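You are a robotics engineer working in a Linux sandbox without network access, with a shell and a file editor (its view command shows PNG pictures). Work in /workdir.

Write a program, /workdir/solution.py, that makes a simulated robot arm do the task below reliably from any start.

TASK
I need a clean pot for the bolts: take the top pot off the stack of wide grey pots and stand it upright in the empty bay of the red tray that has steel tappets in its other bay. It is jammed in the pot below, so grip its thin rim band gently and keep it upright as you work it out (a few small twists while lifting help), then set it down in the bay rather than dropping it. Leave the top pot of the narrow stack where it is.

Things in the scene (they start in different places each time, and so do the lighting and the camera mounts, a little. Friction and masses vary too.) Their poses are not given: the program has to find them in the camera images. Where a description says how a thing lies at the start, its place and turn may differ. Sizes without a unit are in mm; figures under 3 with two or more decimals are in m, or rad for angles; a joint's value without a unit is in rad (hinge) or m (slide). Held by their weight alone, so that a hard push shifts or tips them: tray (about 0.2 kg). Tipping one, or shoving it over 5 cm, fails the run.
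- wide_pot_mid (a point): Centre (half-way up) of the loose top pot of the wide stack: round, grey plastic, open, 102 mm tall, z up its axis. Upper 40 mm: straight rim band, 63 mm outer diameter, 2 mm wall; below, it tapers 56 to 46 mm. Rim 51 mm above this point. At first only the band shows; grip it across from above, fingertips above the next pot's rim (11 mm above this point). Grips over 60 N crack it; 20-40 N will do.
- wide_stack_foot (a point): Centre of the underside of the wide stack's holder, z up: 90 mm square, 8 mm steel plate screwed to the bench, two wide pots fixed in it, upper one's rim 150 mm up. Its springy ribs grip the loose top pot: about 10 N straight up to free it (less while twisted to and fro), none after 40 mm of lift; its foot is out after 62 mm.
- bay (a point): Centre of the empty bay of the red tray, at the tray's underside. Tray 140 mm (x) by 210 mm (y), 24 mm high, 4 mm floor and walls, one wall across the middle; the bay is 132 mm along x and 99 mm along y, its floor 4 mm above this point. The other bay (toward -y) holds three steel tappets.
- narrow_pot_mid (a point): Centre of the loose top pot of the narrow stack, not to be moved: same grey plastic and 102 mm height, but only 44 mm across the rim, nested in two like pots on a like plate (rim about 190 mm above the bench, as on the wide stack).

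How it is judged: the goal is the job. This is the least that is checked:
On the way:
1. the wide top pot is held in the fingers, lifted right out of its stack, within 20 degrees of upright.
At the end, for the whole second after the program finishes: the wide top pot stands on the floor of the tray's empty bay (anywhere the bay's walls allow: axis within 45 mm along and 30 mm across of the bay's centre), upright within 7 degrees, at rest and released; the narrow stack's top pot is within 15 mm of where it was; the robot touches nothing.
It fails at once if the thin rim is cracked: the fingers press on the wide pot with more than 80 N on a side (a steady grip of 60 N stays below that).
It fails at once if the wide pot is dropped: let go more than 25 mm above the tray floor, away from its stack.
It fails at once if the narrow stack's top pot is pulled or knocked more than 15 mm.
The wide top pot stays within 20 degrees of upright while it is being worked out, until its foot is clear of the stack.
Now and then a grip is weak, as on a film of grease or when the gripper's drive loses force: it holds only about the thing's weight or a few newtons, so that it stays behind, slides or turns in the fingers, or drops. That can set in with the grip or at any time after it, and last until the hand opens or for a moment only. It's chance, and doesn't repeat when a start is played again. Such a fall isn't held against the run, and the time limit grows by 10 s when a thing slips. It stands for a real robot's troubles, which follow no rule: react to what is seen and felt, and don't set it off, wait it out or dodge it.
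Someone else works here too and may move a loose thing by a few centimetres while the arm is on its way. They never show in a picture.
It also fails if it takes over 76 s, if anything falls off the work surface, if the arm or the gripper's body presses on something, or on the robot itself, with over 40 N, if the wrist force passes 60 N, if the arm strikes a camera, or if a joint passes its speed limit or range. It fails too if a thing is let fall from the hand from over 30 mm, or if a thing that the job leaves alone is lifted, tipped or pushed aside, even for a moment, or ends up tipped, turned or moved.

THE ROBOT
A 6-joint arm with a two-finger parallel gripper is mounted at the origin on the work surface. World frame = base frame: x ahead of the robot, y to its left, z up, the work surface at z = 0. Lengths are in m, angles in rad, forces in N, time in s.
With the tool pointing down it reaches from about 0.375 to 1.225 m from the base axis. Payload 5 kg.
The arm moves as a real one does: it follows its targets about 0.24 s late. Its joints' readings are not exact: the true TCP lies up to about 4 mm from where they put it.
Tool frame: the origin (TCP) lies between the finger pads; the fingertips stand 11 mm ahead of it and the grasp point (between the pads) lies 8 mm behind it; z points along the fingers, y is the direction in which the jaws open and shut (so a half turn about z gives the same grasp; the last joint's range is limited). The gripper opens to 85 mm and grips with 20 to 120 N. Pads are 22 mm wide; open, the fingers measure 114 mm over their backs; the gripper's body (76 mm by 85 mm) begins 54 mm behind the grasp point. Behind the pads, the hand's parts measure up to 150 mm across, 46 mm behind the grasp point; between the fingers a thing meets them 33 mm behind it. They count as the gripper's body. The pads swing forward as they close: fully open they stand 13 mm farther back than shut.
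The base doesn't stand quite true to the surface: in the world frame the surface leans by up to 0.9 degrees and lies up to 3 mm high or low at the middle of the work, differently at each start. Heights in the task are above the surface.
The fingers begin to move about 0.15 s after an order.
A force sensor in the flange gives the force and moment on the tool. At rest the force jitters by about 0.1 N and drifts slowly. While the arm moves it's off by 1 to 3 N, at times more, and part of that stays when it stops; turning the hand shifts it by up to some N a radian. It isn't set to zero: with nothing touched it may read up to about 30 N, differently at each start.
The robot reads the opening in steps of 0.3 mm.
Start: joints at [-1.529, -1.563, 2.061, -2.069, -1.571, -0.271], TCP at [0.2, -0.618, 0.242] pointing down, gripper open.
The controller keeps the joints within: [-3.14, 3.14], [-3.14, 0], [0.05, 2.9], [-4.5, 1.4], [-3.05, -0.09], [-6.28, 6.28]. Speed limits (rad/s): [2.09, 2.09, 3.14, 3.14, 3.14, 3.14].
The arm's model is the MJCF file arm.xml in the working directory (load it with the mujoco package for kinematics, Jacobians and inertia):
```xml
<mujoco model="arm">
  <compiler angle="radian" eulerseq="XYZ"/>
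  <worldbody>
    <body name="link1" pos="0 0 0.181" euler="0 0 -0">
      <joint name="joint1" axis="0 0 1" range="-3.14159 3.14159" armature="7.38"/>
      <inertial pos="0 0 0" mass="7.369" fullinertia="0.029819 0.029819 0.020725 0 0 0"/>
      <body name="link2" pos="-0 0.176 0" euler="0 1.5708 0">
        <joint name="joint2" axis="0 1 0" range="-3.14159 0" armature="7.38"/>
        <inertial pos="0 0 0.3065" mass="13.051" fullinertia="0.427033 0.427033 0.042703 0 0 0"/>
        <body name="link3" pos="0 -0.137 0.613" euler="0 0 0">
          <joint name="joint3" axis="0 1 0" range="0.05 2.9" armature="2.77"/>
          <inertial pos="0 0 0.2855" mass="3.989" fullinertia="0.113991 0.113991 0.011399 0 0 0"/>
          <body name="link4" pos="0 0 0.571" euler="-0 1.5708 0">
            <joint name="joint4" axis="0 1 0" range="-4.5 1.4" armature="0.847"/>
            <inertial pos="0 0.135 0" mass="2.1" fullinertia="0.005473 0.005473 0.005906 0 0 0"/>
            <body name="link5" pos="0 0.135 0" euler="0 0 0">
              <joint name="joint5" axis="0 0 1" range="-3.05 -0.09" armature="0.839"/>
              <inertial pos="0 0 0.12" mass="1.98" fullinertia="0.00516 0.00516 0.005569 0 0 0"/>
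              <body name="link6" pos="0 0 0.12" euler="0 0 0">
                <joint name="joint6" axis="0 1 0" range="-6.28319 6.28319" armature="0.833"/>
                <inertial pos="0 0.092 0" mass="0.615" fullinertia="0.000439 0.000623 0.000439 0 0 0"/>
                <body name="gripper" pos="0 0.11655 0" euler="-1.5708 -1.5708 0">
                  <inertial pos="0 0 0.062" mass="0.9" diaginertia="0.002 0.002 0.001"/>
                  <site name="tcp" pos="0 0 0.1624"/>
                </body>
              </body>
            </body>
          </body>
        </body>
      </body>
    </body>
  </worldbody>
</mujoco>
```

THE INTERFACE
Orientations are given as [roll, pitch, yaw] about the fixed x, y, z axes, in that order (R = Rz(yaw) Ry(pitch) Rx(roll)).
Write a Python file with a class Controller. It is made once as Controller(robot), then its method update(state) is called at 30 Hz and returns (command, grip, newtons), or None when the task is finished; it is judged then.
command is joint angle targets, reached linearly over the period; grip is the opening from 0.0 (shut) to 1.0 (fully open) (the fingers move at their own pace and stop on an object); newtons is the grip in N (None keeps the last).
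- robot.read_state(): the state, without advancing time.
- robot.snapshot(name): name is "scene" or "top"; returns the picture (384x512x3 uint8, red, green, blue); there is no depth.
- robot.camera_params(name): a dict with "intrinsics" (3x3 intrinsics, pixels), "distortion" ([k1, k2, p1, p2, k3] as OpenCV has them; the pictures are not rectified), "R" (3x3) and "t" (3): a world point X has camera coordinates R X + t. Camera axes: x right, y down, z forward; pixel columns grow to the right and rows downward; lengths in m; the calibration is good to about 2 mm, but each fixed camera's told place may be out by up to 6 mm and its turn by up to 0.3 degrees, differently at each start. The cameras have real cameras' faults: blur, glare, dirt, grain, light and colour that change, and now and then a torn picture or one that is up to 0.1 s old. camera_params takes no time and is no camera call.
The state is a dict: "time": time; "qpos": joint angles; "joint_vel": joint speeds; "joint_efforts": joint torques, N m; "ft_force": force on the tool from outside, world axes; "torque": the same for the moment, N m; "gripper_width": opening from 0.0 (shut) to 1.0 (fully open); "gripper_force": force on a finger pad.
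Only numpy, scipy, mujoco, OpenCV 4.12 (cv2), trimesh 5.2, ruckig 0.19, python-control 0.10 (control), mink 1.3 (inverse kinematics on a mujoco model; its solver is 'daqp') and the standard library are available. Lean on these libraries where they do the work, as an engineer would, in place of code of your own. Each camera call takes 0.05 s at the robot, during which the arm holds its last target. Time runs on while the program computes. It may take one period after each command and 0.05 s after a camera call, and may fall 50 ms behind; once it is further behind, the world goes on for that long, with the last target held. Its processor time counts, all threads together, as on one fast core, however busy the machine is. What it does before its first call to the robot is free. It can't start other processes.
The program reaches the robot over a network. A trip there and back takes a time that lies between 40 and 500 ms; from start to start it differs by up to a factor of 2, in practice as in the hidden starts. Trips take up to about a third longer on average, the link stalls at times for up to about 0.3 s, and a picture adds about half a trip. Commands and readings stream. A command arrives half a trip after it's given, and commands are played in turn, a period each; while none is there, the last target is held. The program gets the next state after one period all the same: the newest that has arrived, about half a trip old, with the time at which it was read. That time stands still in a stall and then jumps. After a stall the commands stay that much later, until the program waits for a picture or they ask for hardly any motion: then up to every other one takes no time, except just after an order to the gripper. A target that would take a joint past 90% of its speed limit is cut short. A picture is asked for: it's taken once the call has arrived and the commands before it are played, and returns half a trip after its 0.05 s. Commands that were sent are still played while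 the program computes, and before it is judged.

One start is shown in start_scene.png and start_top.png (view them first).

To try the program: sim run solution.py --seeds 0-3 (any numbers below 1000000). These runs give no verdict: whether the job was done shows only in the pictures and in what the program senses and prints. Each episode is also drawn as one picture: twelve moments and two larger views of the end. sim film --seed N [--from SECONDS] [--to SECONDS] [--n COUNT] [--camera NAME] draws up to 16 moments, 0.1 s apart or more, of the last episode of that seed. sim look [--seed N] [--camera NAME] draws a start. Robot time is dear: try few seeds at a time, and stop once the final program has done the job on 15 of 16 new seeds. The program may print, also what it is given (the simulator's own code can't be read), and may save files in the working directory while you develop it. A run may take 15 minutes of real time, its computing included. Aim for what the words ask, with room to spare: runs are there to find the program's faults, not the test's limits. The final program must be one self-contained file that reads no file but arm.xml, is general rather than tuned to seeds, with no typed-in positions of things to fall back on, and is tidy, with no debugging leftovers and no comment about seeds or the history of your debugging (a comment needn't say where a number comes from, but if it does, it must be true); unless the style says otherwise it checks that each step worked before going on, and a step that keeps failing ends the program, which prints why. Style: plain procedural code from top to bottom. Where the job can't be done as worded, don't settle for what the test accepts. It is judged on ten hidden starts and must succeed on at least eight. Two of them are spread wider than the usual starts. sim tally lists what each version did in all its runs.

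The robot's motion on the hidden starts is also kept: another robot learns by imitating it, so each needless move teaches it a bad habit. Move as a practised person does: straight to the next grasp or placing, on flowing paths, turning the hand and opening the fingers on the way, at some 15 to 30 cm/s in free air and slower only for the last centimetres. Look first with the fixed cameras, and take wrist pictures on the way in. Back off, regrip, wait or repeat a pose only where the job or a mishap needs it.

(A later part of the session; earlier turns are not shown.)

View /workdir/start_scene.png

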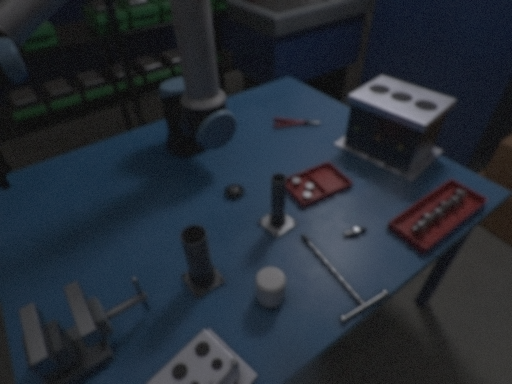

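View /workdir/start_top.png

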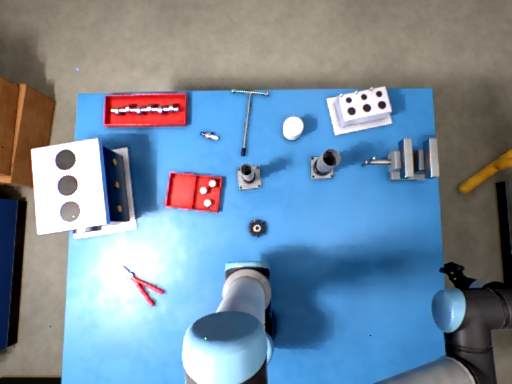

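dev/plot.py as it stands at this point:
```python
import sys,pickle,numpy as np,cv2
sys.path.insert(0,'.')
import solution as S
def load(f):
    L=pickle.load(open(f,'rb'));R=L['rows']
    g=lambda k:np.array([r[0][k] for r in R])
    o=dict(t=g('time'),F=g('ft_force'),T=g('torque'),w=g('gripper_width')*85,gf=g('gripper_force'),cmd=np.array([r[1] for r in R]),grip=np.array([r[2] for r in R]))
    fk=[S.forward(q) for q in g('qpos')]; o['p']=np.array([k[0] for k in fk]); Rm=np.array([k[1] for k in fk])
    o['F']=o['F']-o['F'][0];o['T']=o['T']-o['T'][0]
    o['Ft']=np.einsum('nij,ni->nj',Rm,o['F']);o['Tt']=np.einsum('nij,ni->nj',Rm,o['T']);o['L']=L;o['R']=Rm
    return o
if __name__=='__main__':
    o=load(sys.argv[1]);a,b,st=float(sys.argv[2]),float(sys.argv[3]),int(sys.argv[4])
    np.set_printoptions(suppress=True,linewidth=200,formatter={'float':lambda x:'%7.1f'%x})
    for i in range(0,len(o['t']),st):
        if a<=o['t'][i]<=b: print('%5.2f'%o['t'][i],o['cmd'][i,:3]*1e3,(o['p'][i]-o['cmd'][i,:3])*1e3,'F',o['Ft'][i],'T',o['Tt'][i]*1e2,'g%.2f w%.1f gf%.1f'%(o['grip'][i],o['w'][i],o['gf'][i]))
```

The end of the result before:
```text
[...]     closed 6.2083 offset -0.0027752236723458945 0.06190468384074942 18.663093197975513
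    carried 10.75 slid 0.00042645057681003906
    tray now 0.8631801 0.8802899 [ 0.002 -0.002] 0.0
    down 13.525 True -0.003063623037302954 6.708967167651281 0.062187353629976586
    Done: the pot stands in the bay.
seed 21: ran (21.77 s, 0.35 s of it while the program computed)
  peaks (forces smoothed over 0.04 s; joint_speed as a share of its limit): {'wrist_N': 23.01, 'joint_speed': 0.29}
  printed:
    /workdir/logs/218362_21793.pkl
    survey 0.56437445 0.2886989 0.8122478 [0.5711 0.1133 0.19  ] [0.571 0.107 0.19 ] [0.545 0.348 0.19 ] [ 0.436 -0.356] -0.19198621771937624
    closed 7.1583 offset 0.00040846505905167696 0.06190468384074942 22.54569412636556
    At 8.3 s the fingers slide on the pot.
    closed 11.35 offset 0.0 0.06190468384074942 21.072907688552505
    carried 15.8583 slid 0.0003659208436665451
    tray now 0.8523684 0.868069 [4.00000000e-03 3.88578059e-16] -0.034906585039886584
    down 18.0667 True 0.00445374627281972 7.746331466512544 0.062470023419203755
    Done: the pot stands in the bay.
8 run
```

```bash
cd /workdir; c() { python dev/plot.py "$@" | cut -c1-6,24-32,49-90,120-; echo; }; c logs/218352_21361.pkl 5.8 17 3; echo 19; c logs/218358_21599.pkl 5.4 7.6 3; echo 21; c logs/218362_21793.pkl 7 13 3
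```

```bash
cd /workdir; python dev/plot.py logs/218326_20651.pkl 7.8 11 1
```

View /workdir/pics/film_54_18.png

```bash
cd /workdir; ls pics | grep _18
```

```text
 5.83   171.4]      1.3] F [   -4.3    18.4   -14.2] T [  w65.3 gf8.3
 5.91   171.4]      1.9] F [   -8.0    32.3   -25.4] T [  w62.5 gf16.9
 6.03   171.4]      2.0] F [   -6.5    25.6   -19.7] T [  w62.2 gf17.6
 6.14   171.4]      1.4] F [    0.9     9.4    -2.7] T [  w61.9 gf26.5
 6.23   171.4]      0.4] F [    0.8     1.7    -0.2] T [  w63.0 gf6.2
 6.33   171.4]     -0.0] F [    0.7     0.6    -0.2] T [  w63.0 gf4.4
 6.43   172.0]     -0.6] F [    0.9     0.5    -0.3] T [  w62.8 gf3.7
 6.54   173.4]     -2.0] F [    0.7     2.5    -0.0] T [  w62.8 gf6.0
 6.63   175.5]     -4.1] F [    0.5     5.5    -0.6] T [  w62.8 gf6.5
 6.74   178.0]     -6.5] F [    1.0     6.8     0.2] T [  w62.8 gf6.6
 6.83   180.5]     -8.8] F [    0.3     7.9     0.2] T [  w62.8 gf5.6
 6.92   183.0]    -10.8] F [    0.8     6.8     0.7] T [  w62.8 gf4.9
 7.04   185.5]    -11.7] F [    0.2     7.0     0.9] T [  w62.5 gf6.0
 7.14   188.0]    -12.3] F [    0.3     4.8     0.6] T [  w62.5 gf6.4
 7.21   190.5]    -13.4] F [    0.3     3.6     0.2] T [  w62.5 gf7.6
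 7.33   193.0]    -13.0] F [    0.9     2.0     1.3] T [  w62.5 gf7.8
 7.44   193.0]    -10.8] F [    1.4     4.1    13.0] T [  w61.9 gf24.8
 7.53   193.0]     -9.1] F [    2.0     4.9    13.9] T [  w61.9 gf25.2
 7.64   193.0]     -6.2] F [    1.6     5.0    12.9] T [  w61.9 gf25.3
 7.73   193.0]     -3.9] F [    1.6     6.5    13.3] T [  w61.9 gf25.4
 7.83   193.0]     -1.9] F [    0.8     2.2     0.4] T [  w67.6 gf0.0
 7.94   193.0]     -0.5] F [    0.6     2.1     0.0] T [  w83.1 gf0.0
 8.04   192.5]      0.4] F [    0.6     2.1     0.1] T [  w85.1 gf0.0
 8.14   190.7]      2.3] F [    0.2     1.5     0.2] T [  w85.1 gf0.0
 8.22   187.6]      5.4] F [    0.5     2.1     0.3] T [  w85.1 gf0.0
 8.33   183.7]      9.3] F [    0.5     2.0     0.0] T [  w85.1 gf0.0
 8.43   179.7]     13.2] F [    0.8     2.0     0.2] T [  w85.1 gf0.0
 8.53   175.9]     16.2] F [    0.9     1.9     0.4] T [  w85.1 gf0.0
 8.62   173.1]     17.5] F [    0.9     1.7     0.0] T [  w85.1 gf0.0
 8.72   171.7]     16.2] F [    0.4     2.7    -0.1] T [  w85.1 gf0.0
 8.84   171.4]     12.5] F [    1.5     1.7    -0.4] T [  w85.1 gf0.0
 8.93   171.4]      9.1] F [    0.4     2.0    -0.3] T [  w85.1 gf0.0
 8.98   171.4]      7.3] F [    1.2     1.8    -0.1] T [  w85.1 gf0.0
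 9.14   171.4]      2.8] F [    0.7     1.9    -0.5] T [  w85.1 gf0.0
 9.23   171.4]      1.3] F [    0.7     1.3    -0.3] T [  w85.1 gf0.0
 9.34   171.4]      0.5] F [    0.7     1.6    -0.7] T [  w85.1 gf0.0
 9.43   171.4]      0.2] F [    0.6     1.9    -0.5] T [  w85.1 gf0.0
 9.54   171.4]      0.1] F [    0.6     2.1    -0.6] T [  w85.1 gf0.0
 9.64   171.4]      0.0] F [    0.9     2.0    -1.3] T [  w84.2 gf0.0
 9.73   171.4]      0.0] F [    0.5     1.4    -0.6] T [  w80.6 gf0.0
 9.82   171.4]      0.0] F [    0.4     1.8    -0.6] T [  w77.2 gf0.0
 9.93   171.4]      0.0] F [    0.5     1.8    -1.1] T [  w73.2 gf0.0
10.03   171.4]     -0.0] F [    1.1     2.0    -0.6] T [  w69.3 gf0.0
10.13   171.4]     -0.0] F [    0.6     2.0    -0.6] T [  w65.0 gf0.0
10.23   171.4]      0.4] F [    1.0     4.9    -2.6] T [  w62.2 gf22.4
10.32   171.4]      0.3] F [    0.4     4.6    -3.4] T [  w62.2 gf22.6
10.43   171.5]      0.1] F [    0.7     5.2    -2.8] T [  w62.2 gf22.6
10.53   172.3]     -0.7] F [    0.5     3.8    -3.4] T [  w62.2 gf22.6
10.63   174.0]     -2.4] F [    0.6     1.6    -3.7] T [  w62.2 gf22.5
10.73   176.4]     -4.7] F [    0.6     1.6    -3.5] T [  w62.2 gf22.5
10.82   178.9]     -7.2] F [    1.3     3.3    -1.6] T [  w62.2 gf22.5
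10.93   181.4]     -9.5] F [    0.9     4.8     2.0] T [  w62.2 gf22.6
11.04   183.9]    -11.3] F [    2.6     6.3     7.8] T [  w62.2 gf23.6
11.13   186.4]    -12.4] F [    2.2     6.0     8.3] T [  w62.2 gf23.8
11.24   188.9]    -12.7] F [    2.5     4.5     8.1] T [  w62.2 gf23.8
11.33   191.4]    -13.1] F [    1.9     3.5     7.8] T [  w62.2 gf23.7
11.42   193.9]    -13.7] F [    1.5     2.3     8.5] T [  w62.2 gf24.0
11.53   196.4]    -13.5] F [    1.3     1.8     6.9] T [  w62.2 gf24.0
11.63   198.9]    -13.2] F [    1.4     1.8     5.0] T [  w62.2 gf24.1
11.74   201.4]    -12.9] F [    0.7     2.2     4.2] T [  w62.2 gf24.5
11.84   203.9]    -12.7] F [   -0.2     4.1     2.6] T [  w62.2 gf24.6
11.94   206.4]    -12.7] F [   -0.0     3.8     2.2] T [  w62.2 gf24.7
12.04   207.3]    -11.1] F [    0.5     2.5     0.7] T [  w62.2 gf24.5
12.14   207.3]     -8.6] F [    0.6     1.7     1.1] T [  w62.2 gf24.4
12.23   207.3]     -6.3] F [    0.8     1.5     1.1] T [  w62.2 gf24.2
12.34   207.3]     -3.6] F [   -0.1     1.4     0.9] T [  w62.2 gf24.2
12.43   207.3]     -1.8] F [    0.2     1.2    -0.1] T [  w65.9 gf0.0
12.54   207.3]     -0.6] F [    0.3     1.8     0.6] T [  w80.3 gf0.0
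12.62   206.7]      0.3] F [    0.5     1.4     0.5] T [  w85.1 gf0.0
12.74   205.0]      2.2] F [    0.1     1.6     1.0] T [  w85.1 gf0.0
12.82   201.9]      5.4] F [    0.2     1.5     0.4] T [  w85.1 gf0.0
12.93   198.0]      9.3] F [    0.4     1.8     0.5] T [  w85.1 gf0.0
13.03   194.0]     13.2] F [    0.6     1.7     0.7] T [  w85.1 gf0.0
13.12   190.1]     16.5] F [    0.7     1.9     0.0] T [  w85.1 gf0.0
13.23   187.0]     17.7] F [    1.3     2.1    -0.3] T [  w85.1 gf0.0
13.33   185.4]     16.6] F [    0.6     1.5    -0.3] T [  w85.1 gf0.0
13.43   184.9]     13.6] F [    1.1     1.3    -0.2] T [  w85.1 gf0.0
13.53   184.8]      9.9] F [    1.4     1.6    -0.5] T [  w85.1 gf0.0
13.64   184.8]      6.0] F [    0.4     1.9    -0.9] T [  w85.1 gf0.0
13.74   184.8]      3.2] F [    0.3     2.2    -0.1] T [  w85.1 gf0.0
13.84   184.8]      1.4] F [    0.1     2.1    -0.2] T [  w85.1 gf0.0
13.94   184.8]      0.6] F [    0.6     1.6    -0.3] T [  w85.1 gf0.0
14.04   184.8]      0.2] F [    0.8     1.5    -0.3] T [  w85.1 gf0.0
14.12   184.8]      0.1] F [    1.0     2.2    -0.6] T [  w85.1 gf0.0
14.23   184.8]      0.0] F [    1.0     2.1    -0.3] T [  w85.1 gf0.0
14.32   184.8]      0.0] F [    0.9     1.9     0.0] T [  w81.4 gf0.0
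14.43   184.8]      0.0] F [    0.9     1.9    -0.2] T [  w77.5 gf0.0
14.53   184.8]      0.0] F [    1.0     1.9    -0.2] T [  w73.5 gf0.0
14.64   184.8]      0.0] F [    1.2     1.8    -0.4] T [  w69.3 gf0.0
14.71   184.8]      0.0] F [    1.0     1.8    -0.4] T [  w66.4 gf0.0
14.83   184.8]      0.1] F [    0.8     3.4    -0.8] T [  w62.2 gf25.8
14.93   184.8]      0.1] F [    0.8     3.0    -0.6] T [  w62.2 gf25.8
15.03   185.0]     -0.1] F [    0.4     5.5    -0.1] T [  w62.2 gf13.3
15.14   185.8]     -0.9] F [    1.0     2.8    -0.2] T [  w62.8 gf2.1
15.24   187.5]     -2.6] F [    0.8     3.3    -0.2] T [  w62.8 gf2.2
15.34   189.8]     -5.0] F [    1.0     3.3    -0.0] T [  w62.8 gf2.0
15.44   192.3]     -7.4] F [    0.6     3.0    -0.2] T [  w62.8 gf1.9
15.53   194.8]     -9.6] F [    0.5     3.0    -0.0] T [  w62.8 gf2.1
15.63   197.3]    -11.3] F [    0.8     2.4     1.0] T [  w63.0 gf1.9
15.73   199.8]    -12.3] F [    1.1     2.5     0.4] T [  w63.0 gf2.0
15.84   202.3]    -12.5] F [    0.6     2.8     0.7] T [  w63.0 gf1.8
15.93   204.8]    -13.1] F [    0.5     2.9     0.2] T [  w63.0 gf1.7
16.04   206.5]    -12.0] F [    0.3     2.7     1.0] T [  w63.0 gf1.5
16.14   206.5]     -9.5] F [    1.1     2.3     0.6] T [  w62.8 gf2.2
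16.24   206.5]     -7.0] F [    1.2     2.7     0.9] T [  w62.8 gf2.9
16.34   206.5]     -4.5] F [    1.0     2.2     0.8] T [  w63.0 gf1.8
16.44   206.5]     -2.2] F [    0.4     1.9     0.2] T [  w63.0 gf1.2
16.53   206.5]     -1.0] F [    1.0     1.3     0.5] T [  w74.3 gf0.0
16.61   206.3]     -0.2] F [    0.7     2.0     0.7] T [  w84.0 gf0.0
16.72   205.0]      1.4] F [    1.2     1.9     0.4] T [  w85.1 gf0.0
16.84   202.3]      4.2] F [    1.0     1.8     0.6] T [  w85.1 gf0.0
16.92   198.5]      8.0] F [    1.2     1.6     0.5] T [  w85.1 gf0.0

19
 5.47   172.6]      2.0] F [   -6.4    14.9   -17.3] T [  w61.9 gf18.4
 5.58   172.6]      0.9] F [   -0.1     3.8    -1.0] T [  w62.2 gf11.0
 5.66   172.6]      0.3] F [   -1.2     0.5     0.2] T [  w62.8 gf2.0
 5.78   172.6]     -0.1] F [   -0.4    -1.4     0.3] T [  w62.8 gf1.6
 5.88   173.2]     -0.7] F [   -0.8    -1.6     0.1] T [  w62.8 gf1.5
 5.97   174.6]     -2.1] F [   -1.1     0.5     0.2] T [  w62.8 gf1.4
 6.08   176.7]     -4.1] F [   -1.0     1.8     0.8] T [  w62.8 gf1.7
 6.18   179.2]     -6.5] F [   -0.7     2.4     0.9] T [  w62.8 gf2.1
 6.28   181.7]     -8.8] F [   -0.6     1.7     0.8] T [  w63.0 gf1.5
 6.38   184.2]    -10.6] F [   -0.6     1.9     0.5] T [  w63.0 gf1.8
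 6.47   186.7]    -11.8] F [   -0.3     1.3     0.7] T [  w63.0 gf1.6
 6.58   189.2]    -12.4] F [   -1.3     1.5    -0.5] T [  w63.0 gf1.1
 6.68   191.7]    -12.5] F [    0.1     2.8     0.9] T [  w62.8 gf1.5
 6.78   193.4]    -11.8] F [   -0.1     3.0     0.4] T [  w62.5 gf1.6
 6.89   193.4]     -9.1] F [   -0.8     2.9     1.2] T [  w62.5 gf1.7
 6.97   193.4]     -7.2] F [    0.1     2.8     1.2] T [  w62.2 gf1.7
 7.08   193.4]     -4.4] F [   -0.9     1.4     0.3] T [  w62.2 gf2.4
 7.18   193.4]     -2.1] F [   -1.1     1.4     0.5] T [  w61.9 gf0.8
 7.28   193.4]     -0.9] F [   -0.5     0.0     0.9] T [  w73.5 gf0.0
 7.38   193.1]     -0.1] F [   -0.9    -0.0     0.4] T [  w84.8 gf0.0
 7.47   191.8]      1.4] F [   -1.2     0.5     0.6] T [  w85.1 gf0.0
 7.58   189.1]      4.2] F [   -1.0     0.3     0.8] T [  w85.1 gf0.0

21
 7.08   173.0]      0.4] F [    0.4     7.0    -9.5] T [  w61.9 gf19.6
 7.18   173.0]      0.1] F [   -0.5     4.9    -2.7] T [  w61.9 gf22.8
 7.28   173.3]     -0.4] F [   -0.2    -0.3     0.1] T [  w62.5 gf2.4
 7.38   174.4]     -1.4] F [   -0.1    -1.4    -0.2] T [  w62.8 gf1.8
 7.39   176.4]     -3.4] F [    0.0    -1.4    -0.1] T [  w62.8 gf1.8
 7.58   178.8]     -5.8] F [    0.0    -0.1    -0.2] T [  w62.8 gf1.7
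 7.68   181.3]     -8.2] F [   -0.3     0.3    -0.3] T [  w62.8 gf1.2
 7.78   183.8]    -10.5] F [   -0.4     0.4    -0.7] T [  w62.5 gf2.1
 7.89   186.3]    -12.1] F [   -0.5     1.2     0.4] T [  w62.5 gf3.1
 7.97   188.8]    -13.5] F [   -0.8     0.4     0.6] T [  w62.8 gf1.6
 8.08   191.3]    -13.6] F [   -0.1    -0.2     1.1] T [  w62.5 gf1.2
 8.19   193.8]    -13.6] F [   -0.4    -0.8     0.8] T [  w62.5 gf3.9
 8.29   195.5]    -12.8] F [   -0.3    -1.7     0.7] T [  w62.8 gf1.9
 8.38   195.5]    -10.7] F [    0.3    -1.5     1.1] T [  w62.8 gf1.6
 8.48   195.5]     -8.0] F [   -0.3    -0.2     0.1] T [  w62.5 gf1.5
 8.59   195.5]     -5.3] F [    0.2     0.0     0.5] T [  w62.2 gf1.9
 8.69   195.5]     -2.9] F [    0.1     1.5     0.3] T [  w61.9 gf1.8
 8.78   195.5]     -1.4] F [   -0.3    -0.2     0.7] T [  w68.1 gf0.0
 8.88   195.4]     -0.5] F [   -0.6     0.1     0.7] T [  w80.3 gf0.0
 8.97   194.9]      0.4] F [   -1.0    -0.4     0.1] T [  w85.1 gf0.0
 9.08   193.2]      2.2] F [   -0.4    -0.5     0.8] T [  w85.1 gf0.0
 9.18   190.0]      5.4] F [   -0.7    -0.8     0.2] T [  w85.1 gf0.0
 9.28   186.1]      9.3] F [   -0.4    -0.6     0.5] T [  w85.1 gf0.0
 9.38   182.1]     13.3] F [   -0.3    -0.4     0.1] T [  w85.1 gf0.0
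 9.48   178.3]     16.6] F [   -0.3    -0.4    -0.2] T [  w85.1 gf0.0
 9.59   175.2]     18.2] F [   -0.5    -0.2    -0.3] T [  w85.1 gf0.0
 9.67   173.5]     18.1] F [   -0.2    -0.6    -0.9] T [  w85.1 gf0.0
 9.78   173.0]     14.8] F [   -0.5     0.1    -0.4] T [  w85.1 gf0.0
 9.89   173.0]     10.8] F [   -0.1    -0.4     0.7] T [  w85.1 gf0.0
 9.97   173.0]      7.7] F [    0.4    -0.2     0.3] T [  w85.1 gf0.0
10.08   173.0]      4.2] F [   -0.6    -0.6    -0.4] T [  w85.1 gf0.0
10.18   173.0]      2.0] F [   -0.1    -0.0    -0.6] T [  w85.1 gf0.0
10.29   173.0]      0.8] F [   -0.1    -0.7    -0.3] T [  w85.1 gf0.0
10.38   173.0]      0.3] F [   -0.3    -0.2    -0.0] T [  w85.1 gf0.0
10.48   173.0]      0.1] F [   -0.2    -0.1    -0.6] T [  w85.1 gf0.0
10.57   173.0]      0.1] F [   -0.3    -0.4    -0.3] T [  w85.1 gf0.0
10.68   173.0]      0.0] F [   -0.0    -0.4    -0.3] T [  w83.7 gf0.0
10.78   173.0]      0.0] F [   -0.3    -0.4    -0.5] T [  w79.1 gf0.0
10.88   173.0]      0.0] F [   -0.1    -0.3    -0.4] T [  w75.8 gf0.0
10.99   173.0]      0.0] F [   -0.2    -0.3    -0.3] T [  w71.0 gf0.0
11.07   173.0]     -0.0] F [   -0.0    -0.2    -0.6] T [  w67.8 gf0.0
11.18   173.0]      0.0] F [   -0.3     0.2    -0.3] T [  w63.3 gf0.0
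11.28   173.0]      0.2] F [   -1.6     0.7    -4.6] T [  w61.9 gf21.0
11.38   173.0]      0.2] F [   -1.7     0.7    -5.1] T [  w61.9 gf21.1
11.48   173.3]     -0.1] F [   -1.7     1.0    -4.9] T [  w61.9 gf21.1
11.57   174.4]     -1.2] F [   -1.6     0.8    -5.1] T [  w61.9 gf21.1
11.69   176.4]     -3.2] F [   -1.7     0.7    -4.6] T [  w61.9 gf21.1
11.79   178.8]     -5.6] F [   -1.6     0.8    -4.9] T [  w61.9 gf21.0
11.88   181.3]     -8.0] F [   -1.7     2.7    -4.2] T [  w61.9 gf21.0
11.99   183.8]    -10.2] F [   -1.3     0.6     3.9] T [  w61.9 gf22.8
12.08   186.3]    -12.1] F [    1.4    -1.5    11.8] T [  w61.9 gf24.6
12.18   188.8]    -13.2] F [    1.4    -2.1    13.5] T [  w61.9 gf25.1
12.28   191.3]    -13.4] F [    1.7    -2.4    14.8] T [  w61.9 gf25.5
12.38   193.8]    -13.5] F [    2.2    -4.2    15.6] T [  w61.9 gf25.5
12.49   196.3]    -13.3] F [    1.4    -4.5    15.7] T [  w61.9 gf25.6
12.58   198.8]    -13.5] F [    0.7    -4.4    12.5] T [  w61.9 gf25.8
12.69   201.3]    -13.1] F [   -1.0    -3.4    10.6] T [  w61.9 gf26.1
12.78   203.8]    -13.3] F [   -0.6    -3.9     9.3] T [  w61.9 gf26.2
12.88   206.3]    -13.2] F [    0.1    -2.4     9.0] T [  w61.9 gf26.3
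12.98   208.9]    -13.3] F [    0.3    -2.9     7.4] T [  w61.9 gf26.4
```

```text
 7.82 [  466.7   264.4   171.9] [    1.4    -0.2     2.5] F [   -4.4    16.0   -47.2] T [ -506.1  -136.6    -6.7] g0.65 w61.9 gf23.1
 7.84 [  466.7   264.4   171.9] [    1.4    -0.2     2.5] F [   -4.1    16.3   -47.2] T [ -532.0  -132.7    -2.9] g0.65 w61.9 gf23.2
 7.88 [  466.6   264.3   171.9] [    1.5    -0.2     2.5] F [   -4.6    18.6   -49.4] T [ -589.4  -141.9    -2.7] g0.65 w61.9 gf23.3
 7.92 [  466.6   264.3   171.9] [    1.5    -0.2     2.5] F [   -3.5    18.6   -49.2] T [ -601.3  -123.4    -7.4] g0.65 w61.9 gf23.3
 7.94 [  466.7   264.3   171.9] [    1.5    -0.1     2.5] F [   -3.5    19.4   -49.2] T [ -629.0  -122.3   -12.4] g0.65 w61.9 gf23.4
 7.97 [  466.7   264.4   171.9] [    1.5    -0.2     2.5] F [   -3.0    18.8   -49.3] T [ -617.8  -112.0   -13.8] g0.65 w61.9 gf23.4
 8.01 [  466.7   264.4   171.9] [    1.5    -0.2     2.5] F [   -3.2    19.3   -49.0] T [ -631.3  -108.9    -9.4] g0.65 w61.9 gf23.4
 8.04 [  466.8   264.4   171.9] [    1.6    -0.1     2.5] F [   -3.2    20.1   -50.0] T [ -648.5  -104.7    -8.7] g0.65 w61.9 gf23.4
 8.08 [  466.8   264.5   171.9] [    1.6    -0.2     2.5] F [   -3.3    19.8   -49.9] T [ -649.7   -99.6    -7.0] g0.65 w61.9 gf23.4
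 8.10 [  466.8   264.5   171.9] [    1.5    -0.2     2.5] F [   -2.9    19.3   -48.4] T [ -632.7  -104.9   -11.1] g0.65 w61.9 gf23.3
 8.15 [  466.9   264.6   171.9] [    1.5    -0.2     2.5] F [   -3.4    18.7   -48.6] T [ -606.3  -112.4   -17.6] g0.65 w61.9 gf23.2
 8.18 [  466.9   264.6   171.9] [    1.5    -0.2     2.5] F [   -3.3    18.3   -48.3] T [ -605.6  -109.0   -18.9] g0.65 w61.9 gf23.2
 8.21 [  466.9   264.6   171.9] [    1.5    -0.2     2.5] F [   -3.1    18.3   -48.0] T [ -602.3  -108.2   -18.8] g0.65 w61.9 gf23.2
 8.22 [  466.9   264.6   171.9] [    1.5    -0.2     2.5] F [   -3.1    18.2   -48.5] T [ -600.0  -107.3   -19.2] g0.65 w61.9 gf23.2
 8.28 [  467.0   264.6   171.9] [    1.5    -0.2     2.5] F [   -3.5    17.2   -47.5] T [ -579.1  -112.8   -19.1] g0.65 w61.9 gf23.1
 8.32 [  466.9   264.6   171.9] [    1.5    -0.2     2.5] F [   -3.6    18.1   -48.3] T [ -602.9  -111.4   -19.8] g0.65 w61.9 gf23.3
 8.35 [  466.9   264.6   171.9] [    1.5    -0.2     2.5] F [   -3.6    18.8   -48.5] T [ -615.7  -114.6   -20.2] g0.65 w61.9 gf23.3
 8.36 [  466.9   264.6   171.9] [    1.5    -0.2     2.5] F [   -3.6    18.7   -49.0] T [ -619.6  -113.6   -20.6] g0.65 w61.9 gf23.3
 8.41 [  466.9   264.6   171.9] [    1.5    -0.1     2.5] F [   -3.3    19.5   -49.9] T [ -647.0  -116.2   -20.4] g0.65 w61.9 gf23.4
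 8.43 [  466.9   264.6   171.9] [    1.6    -0.1     2.4] F [   -3.9    20.2   -49.8] T [ -663.9  -118.1   -20.1] g0.65 w61.9 gf23.5
 8.47 [  466.9   264.6   171.9] [    1.6    -0.1     2.4] F [   -4.1    20.8   -50.2] T [ -677.1  -122.4   -21.4] g0.65 w61.9 gf23.5
 8.52 [  466.9   264.5   171.9] [    1.6    -0.1     2.4] F [   -3.8    22.0   -51.5] T [ -709.7  -126.1   -21.4] g0.65 w61.9 gf23.7
 8.53 [  466.8   264.5   171.9] [    1.6    -0.0     2.4] F [   -3.6    22.4   -51.4] T [ -719.2  -127.2   -21.5] g0.65 w61.9 gf23.7
 8.58 [  466.9   264.6   171.9] [    1.6    -0.1     2.4] F [   -4.1    21.8   -50.7] T [ -710.5  -127.2   -13.9] g0.65 w61.9 gf23.6
 8.61 [  466.9   264.6   171.9] [    1.6    -0.1     2.4] F [   -4.3    21.5   -51.3] T [ -712.7  -132.9   -12.5] g0.65 w61.9 gf23.6
 8.64 [  466.9   264.6   171.9] [    1.6    -0.0     2.4] F [   -4.4    22.2   -51.5] T [ -728.3  -134.2   -12.7] g0.65 w61.9 gf23.7
 8.68 [  466.9   264.6   171.9] [    1.6    -0.0     2.4] F [   -4.3    22.6   -51.8] T [ -734.7  -133.8   -13.0] g0.65 w61.9 gf23.7
 8.71 [  466.9   264.6   171.9] [    1.6    -0.0     2.4] F [   -4.8    23.0   -51.9] T [ -737.8  -134.8   -13.0] g0.65 w61.9 gf23.7
 8.74 [  466.9   264.6   171.9] [    1.6    -0.0     2.4] F [   -4.5    22.5   -51.9] T [ -736.2  -133.5   -13.2] g0.65 w61.9 gf23.7
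 8.78 [  466.9   264.6   171.9] [    1.6    -0.0     2.4] F [   -4.4    22.5   -51.7] T [ -732.7  -133.2   -13.1] g0.65 w61.9 gf23.7
 8.81 [  466.9   264.6   171.9] [    1.6    -0.0     2.4] F [   -4.5    22.6   -51.5] T [ -726.4  -132.2   -12.3] g0.65 w61.9 gf23.7
 8.84 [  466.9   264.6   171.9] [    1.6    -0.1     2.4] F [   -4.2    22.2   -50.8] T [ -718.8  -129.9   -12.8] g0.65 w61.9 gf23.6
 8.88 [  466.9   264.6   171.9] [    1.6    -0.1     2.4] F [   -4.3    21.7   -51.1] T [ -714.8  -127.0   -13.1] g0.65 w61.9 gf23.6
 8.90 [  466.9   264.6   171.9] [    1.6    -0.0     2.4] F [   -3.9    22.2   -51.0] T [ -716.6  -126.8   -13.1] g0.65 w61.9 gf23.6
 8.94 [  466.9   264.6   171.9] [    1.6    -0.1     2.4] F [   -4.0    22.1   -50.9] T [ -720.2  -127.9   -13.3] g0.65 w61.9 gf23.6
 8.97 [  466.9   264.6   171.9] [    1.6    -0.1     2.4] F [   -3.8    22.0   -51.4] T [ -721.4  -126.9   -13.2] g0.65 w61.9 gf23.6
 9.01 [  466.9   264.6   171.9] [    1.6    -0.1     2.4] F [   -4.2    22.1   -51.4] T [ -720.4  -127.7   -13.3] g0.65 w61.9 gf23.6
 9.03 [  466.9   264.6   171.9] [    1.6    -0.1     2.4] F [   -4.1    22.2   -51.3] T [ -719.6  -126.4   -12.8] g0.65 w61.9 gf23.6
 9.07 [  466.9   264.6   171.9] [    1.6    -0.1     2.4] F [   -4.0    21.7   -51.2] T [ -719.9  -127.2   -12.4] g0.65 w61.9 gf23.6
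 9.11 [  466.9   264.6   171.9] [    1.6    -0.0     2.4] F [   -3.9    22.3   -51.4] T [ -719.2  -126.6   -12.8] g0.65 w61.9 gf23.6
 9.14 [  466.9   264.6   171.9] [    1.6    -0.0     2.4] F [   -4.0    22.4   -51.0] T [ -719.3  -126.1   -13.5] g0.65 w61.9 gf23.6
 9.18 [  466.9   264.6   171.9] [    1.6    -0.1     2.4] F [   -4.2    22.0   -51.2] T [ -722.2  -126.4   -13.2] g0.65 w61.9 gf23.6
 9.20 [  466.9   264.6   171.9] [    1.6    -0.0     2.4] F [   -3.8    22.3   -51.0] T [ -723.9  -127.5   -13.2] g0.65 w61.9 gf23.6
 9.24 [  466.9   264.6   171.9] [    1.6    -0.1     2.4] F [   -4.1    22.1   -51.1] T [ -724.7  -127.6   -12.9] g0.65 w61.9 gf23.6
 9.27 [  466.9   264.6   171.9] [    1.6    -0.0     2.4] F [   -4.2    22.2   -51.9] T [ -724.7  -128.3   -13.2] g0.65 w61.9 gf23.6
 9.32 [  466.9   264.6   171.9] [    1.6    -0.0     2.4] F [   -4.6    22.2   -51.3] T [ -727.3  -129.1   -13.0] g0.65 w61.9 gf23.6
 9.34 [  466.9   264.6   171.9] [    1.6    -0.0     2.4] F [   -4.2    22.4   -51.7] T [ -727.4  -129.8   -13.2] g0.65 w61.9 gf23.6
 9.38 [  466.9   264.6   171.9] [    1.6    -0.0     2.4] F [   -4.4    22.2   -51.4] T [ -728.2  -129.2   -13.1] g0.65 w61.9 gf23.7
 9.41 [  466.9   264.6   171.9] [    1.6    -0.0     2.4] F [   -4.5    22.1   -51.5] T [ -728.4  -129.9   -13.7] g0.65 w61.9 gf23.7
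 9.44 [  466.9   264.6   171.9] [    1.6    -0.0     2.4] F [   -4.7    22.4   -51.6] T [ -726.9  -130.5   -13.3] g0.65 w61.9 gf23.7
 9.47 [  466.9   264.6   171.9] [    1.6    -0.0     2.4] F [   -4.3    22.2   -51.5] T [ -726.3  -128.9   -13.3] g0.65 w61.9 gf23.7
 9.51 [  466.9   264.6   171.9] [    1.6    -0.0     2.4] F [   -4.3    22.2   -51.8] T [ -726.0  -130.0   -13.0] g0.65 w61.9 gf23.7
 9.54 [  466.9   264.6   171.9] [    1.6    -0.0     2.4] F [   -4.2    22.3   -51.1] T [ -726.2  -130.0   -13.1] g0.65 w61.9 gf23.7
 9.58 [  466.9   264.6   171.9] [    1.6    -0.0     2.4] F [   -4.5    22.3   -51.6] T [ -726.5  -129.4   -12.8] g0.65 w61.9 gf23.7
 9.61 [  466.9   264.6   171.9] [    1.6    -0.0     2.4] F [   -4.2    22.4   -51.3] T [ -726.1  -130.1   -14.0] g0.65 w61.9 gf23.7
 9.64 [  466.9   264.6   171.9] [    1.6    -0.1     2.4] F [   -4.5    22.1   -51.5] T [ -726.0  -129.2   -12.7] g0.65 w61.9 gf23.7
 9.68 [  466.9   264.6   171.9] [    1.6    -0.0     2.4] F [   -4.3    22.4   -51.4] T [ -725.8  -129.6   -12.6] g0.65 w61.9 gf23.7
 9.71 [  466.9   264.6   171.9] [    1.6    -0.0     2.4] F [   -4.4    22.3   -51.6] T [ -725.9  -129.5   -13.0] g0.65 w61.9 gf23.7
 9.74 [  466.9   264.6   171.9] [    1.6    -0.0     2.4] F [   -3.7    22.4   -51.4] T [ -726.2  -129.6   -12.9] g0.65 w61.9 gf23.7
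 9.78 [  466.9   264.6   171.9] [    1.6    -0.0     2.4] F [   -4.1    22.3   -51.5] T [ -725.2  -129.1   -13.5] g0.65 w61.9 gf23.7
 9.81 [  466.9   264.6   171.9] [    1.6    -0.0     2.4] F [   -4.2    22.4   -51.4] T [ -725.4  -129.7   -13.2] g0.65 w61.9 gf23.7
 9.85 [  466.9   264.6   171.9] [    1.6    -0.0     2.4] F [   -4.0    22.5   -51.7] T [ -725.4  -129.8   -13.5] g0.65 w61.9 gf23.7
 9.88 [  466.9   264.6   171.9] [    1.6    -0.0     2.4] F [   -4.1    22.1   -51.6] T [ -725.7  -129.1   -13.2] g0.65 w61.9 gf23.7
 9.90 [  466.9   264.6   171.9] [    1.6    -0.0     2.4] F [   -4.2    22.3   -51.7] T [ -725.9  -129.7   -13.1] g0.65 w61.9 gf23.7
 9.93 [  466.9   264.6   171.9] [    1.6    -0.0     2.4] F [   -4.3    22.3   -51.6] T [ -725.2  -128.8   -13.1] g0.65 w61.9 gf23.6
 9.97 [  466.9   264.6   171.9] [    1.6    -0.0     2.4] F [   -4.0    22.4   -51.5] T [ -724.4  -129.3   -13.0] g0.65 w61.9 gf23.6
10.00 [  466.9   264.6   171.9] [    1.6    -0.0     2.4] F [   -4.3    22.3   -51.2] T [ -725.1  -129.0   -13.6] g0.65 w61.9 gf23.6
10.05 [  466.9   264.6   171.9] [    1.6    -0.0     2.4] F [   -4.0    22.3   -51.4] T [ -723.9  -128.3   -12.8] g0.65 w61.9 gf23.6
10.07 [  466.9   264.6   171.9] [    1.6    -0.1     2.4] F [   -4.7    22.0   -51.4] T [ -723.3  -128.1   -12.6] g0.65 w61.9 gf23.6
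10.11 [  466.9   264.6   171.9] [    1.6    -0.0     2.4] F [   -4.4    22.3   -51.4] T [ -722.9  -127.9   -13.0] g0.65 w61.9 gf23.6
10.13 [  466.9   264.6   171.9] [    1.6    -0.0     2.4] F [   -4.1    22.1   -51.2] T [ -721.8  -127.5   -13.7] g0.65 w61.9 gf23.6
10.17 [  466.9   264.6   171.9] [    1.6    -0.1     2.4] F [   -4.0    22.2   -51.1] T [ -721.6  -127.4   -13.2] g0.65 w61.9 gf23.6
10.19 [  466.9   264.6   171.9] [    1.6    -0.1     2.4] F [   -4.0    22.0   -51.5] T [ -723.3  -127.3   -13.7] g0.65 w61.9 gf23.6
10.24 [  466.9   264.6   171.9] [    1.6    -0.0     2.3] F [   -4.1    22.2   -51.5] T [ -723.1  -127.4   -13.1] g0.65 w61.9 gf23.6
10.28 [  466.9   264.6   172.0] [    1.6    -0.1     2.2] F [   -3.9    22.5   -51.3] T [ -722.8  -127.3   -13.3] g0.65 w61.9 gf23.6
10.30 [  466.9   264.6   172.2] [    1.6    -0.1     2.1] F [   -4.1    22.3   -51.4] T [ -722.5  -127.9   -12.6] g0.65 w61.9 gf23.6
10.33 [  466.9   264.6   172.5] [    1.6    -0.0     1.8] F [   -4.1    22.3   -51.4] T [ -722.3  -127.1   -13.9] g0.65 w61.9 gf23.6
10.37 [  466.9   264.6   172.8] [    1.6    -0.0     1.4] F [   -3.9    22.1   -51.3] T [ -722.8  -127.9   -12.6] g0.65 w61.9 gf23.6
10.42 [  466.9   264.6   173.3] [    1.6    -0.1     1.0] F [   -4.2    22.0   -51.4] T [ -724.2  -128.2   -13.7] g0.65 w61.9 gf23.6
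10.43 [  466.9   264.6   173.9] [    1.6    -0.0     0.4] F [   -4.1    22.0   -51.5] T [ -723.8  -127.7   -13.3] g0.65 w61.9 gf23.6
10.47 [  466.9   264.6   174.5] [    1.6    -0.1    -0.3] F [   -4.2    21.6   -51.4] T [ -724.6  -127.8   -13.5] g0.65 w61.9 gf23.6
10.51 [  466.9   264.6   175.3] [    1.6    -0.0    -1.0] F [   -4.3    22.2   -51.4] T [ -722.9  -129.8    -8.2] g0.65 w61.9 gf23.6
10.55 [  466.9   264.6   176.1] [    1.6    -0.0    -1.8] F [   -4.8    20.8   -50.5] T [ -684.6  -143.3    21.9] g0.65 w61.9 gf23.5
10.57 [  466.9   264.6   176.9] [    1.6    -0.0    -2.6] F [    1.5    13.5   -37.4] T [ -444.4     4.6    17.4] g0.65 w61.9 gf22.0
10.61 [  466.9   264.6   177.7] [    1.7     0.0    -3.4] F [   -2.4    13.7   -42.1] T [ -444.8   -76.4    50.9] g0.65 w61.9 gf22.7
10.64 [  466.9   264.6   178.5] [    1.7     0.1    -4.2] F [   -1.7    11.2   -38.6] T [ -381.8   -66.6    63.6] g0.65 w61.9 gf22.3
10.68 [  466.9   264.6   179.4] [    1.7     0.1    -5.0] F [   -0.9     7.3   -33.3] T [ -267.4   -43.2    56.6] g0.65 w61.9 gf21.7
10.72 [  466.9   264.6   180.2] [    1.7     0.1    -5.8] F [    0.3     5.5   -29.6] T [ -223.9   -13.5    65.9] g0.65 w61.9 gf21.3
10.74 [  466.9   264.6   181.0] [    1.6     0.1    -6.6] F [    0.4     3.3   -24.6] T [ -144.3     5.1    42.2] g0.65 w61.9 gf20.8
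10.78 [  466.9   264.6   181.9] [    1.5     0.1    -7.3] F [    2.8    -0.6   -16.2] T [  -18.3    59.0    41.3] g0.65 w61.9 gf20.0
10.80 [  466.9   264.6   182.7] [    1.4     0.1    -8.1] F [    4.3    -2.4   -10.3] T [   39.2   109.6    22.7] g0.65 w61.9 gf19.5
10.85 [  466.9   264.6   183.5] [    1.1     0.1    -8.8] F [    4.6    -5.6    -0.5] T [  139.7   130.0     1.6] g0.65 w61.9 gf21.7
10.87 [  466.9   264.6   184.4] [    0.9     0.1    -9.5] F [    4.2    -6.0     2.3] T [  166.1   120.6    -5.4] g0.65 w61.9 gf22.5
10.90 [  466.9   264.6   185.2] [    0.6     0.1   -10.2] F [    3.2    -7.9     6.8] T [  216.7   103.5   -19.3] g0.65 w61.6 gf23.6
10.94 [  466.9   264.6   186.0] [    0.3     0.1   -10.6] F [    3.1    -6.9     9.9] T [  181.8   116.1   -35.5] g0.65 w61.6 gf24.3
10.98 [  466.9   264.6   186.9] [    0.0    -0.0   -10.9] F [    4.6    -6.6    13.1] T [  187.0   140.6   -39.8] g0.65 w61.6 gf25.0
```

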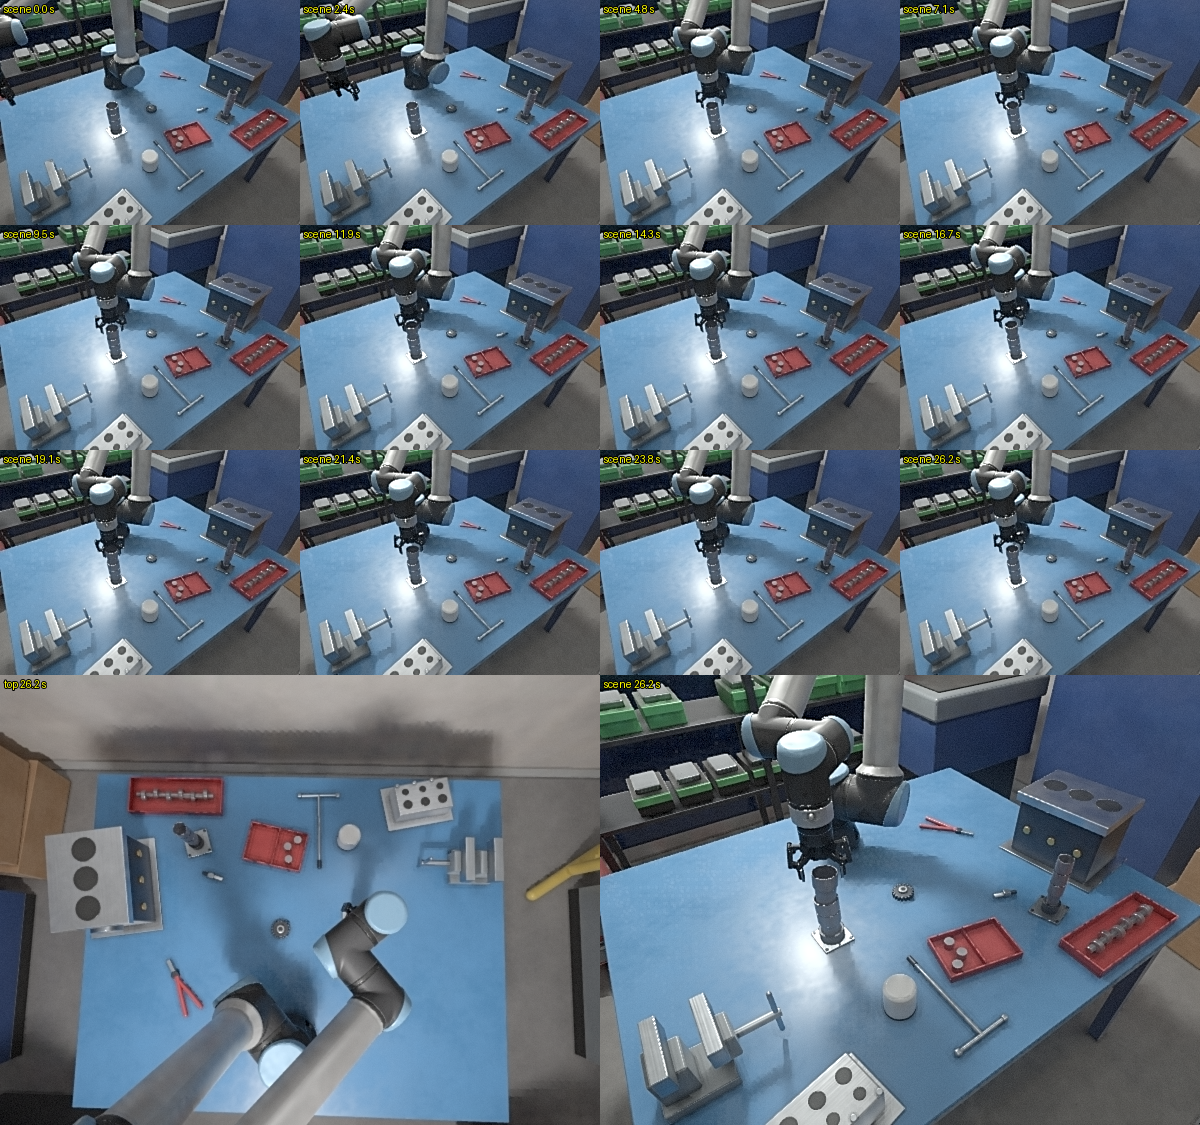

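```text
film_54_18.png
```

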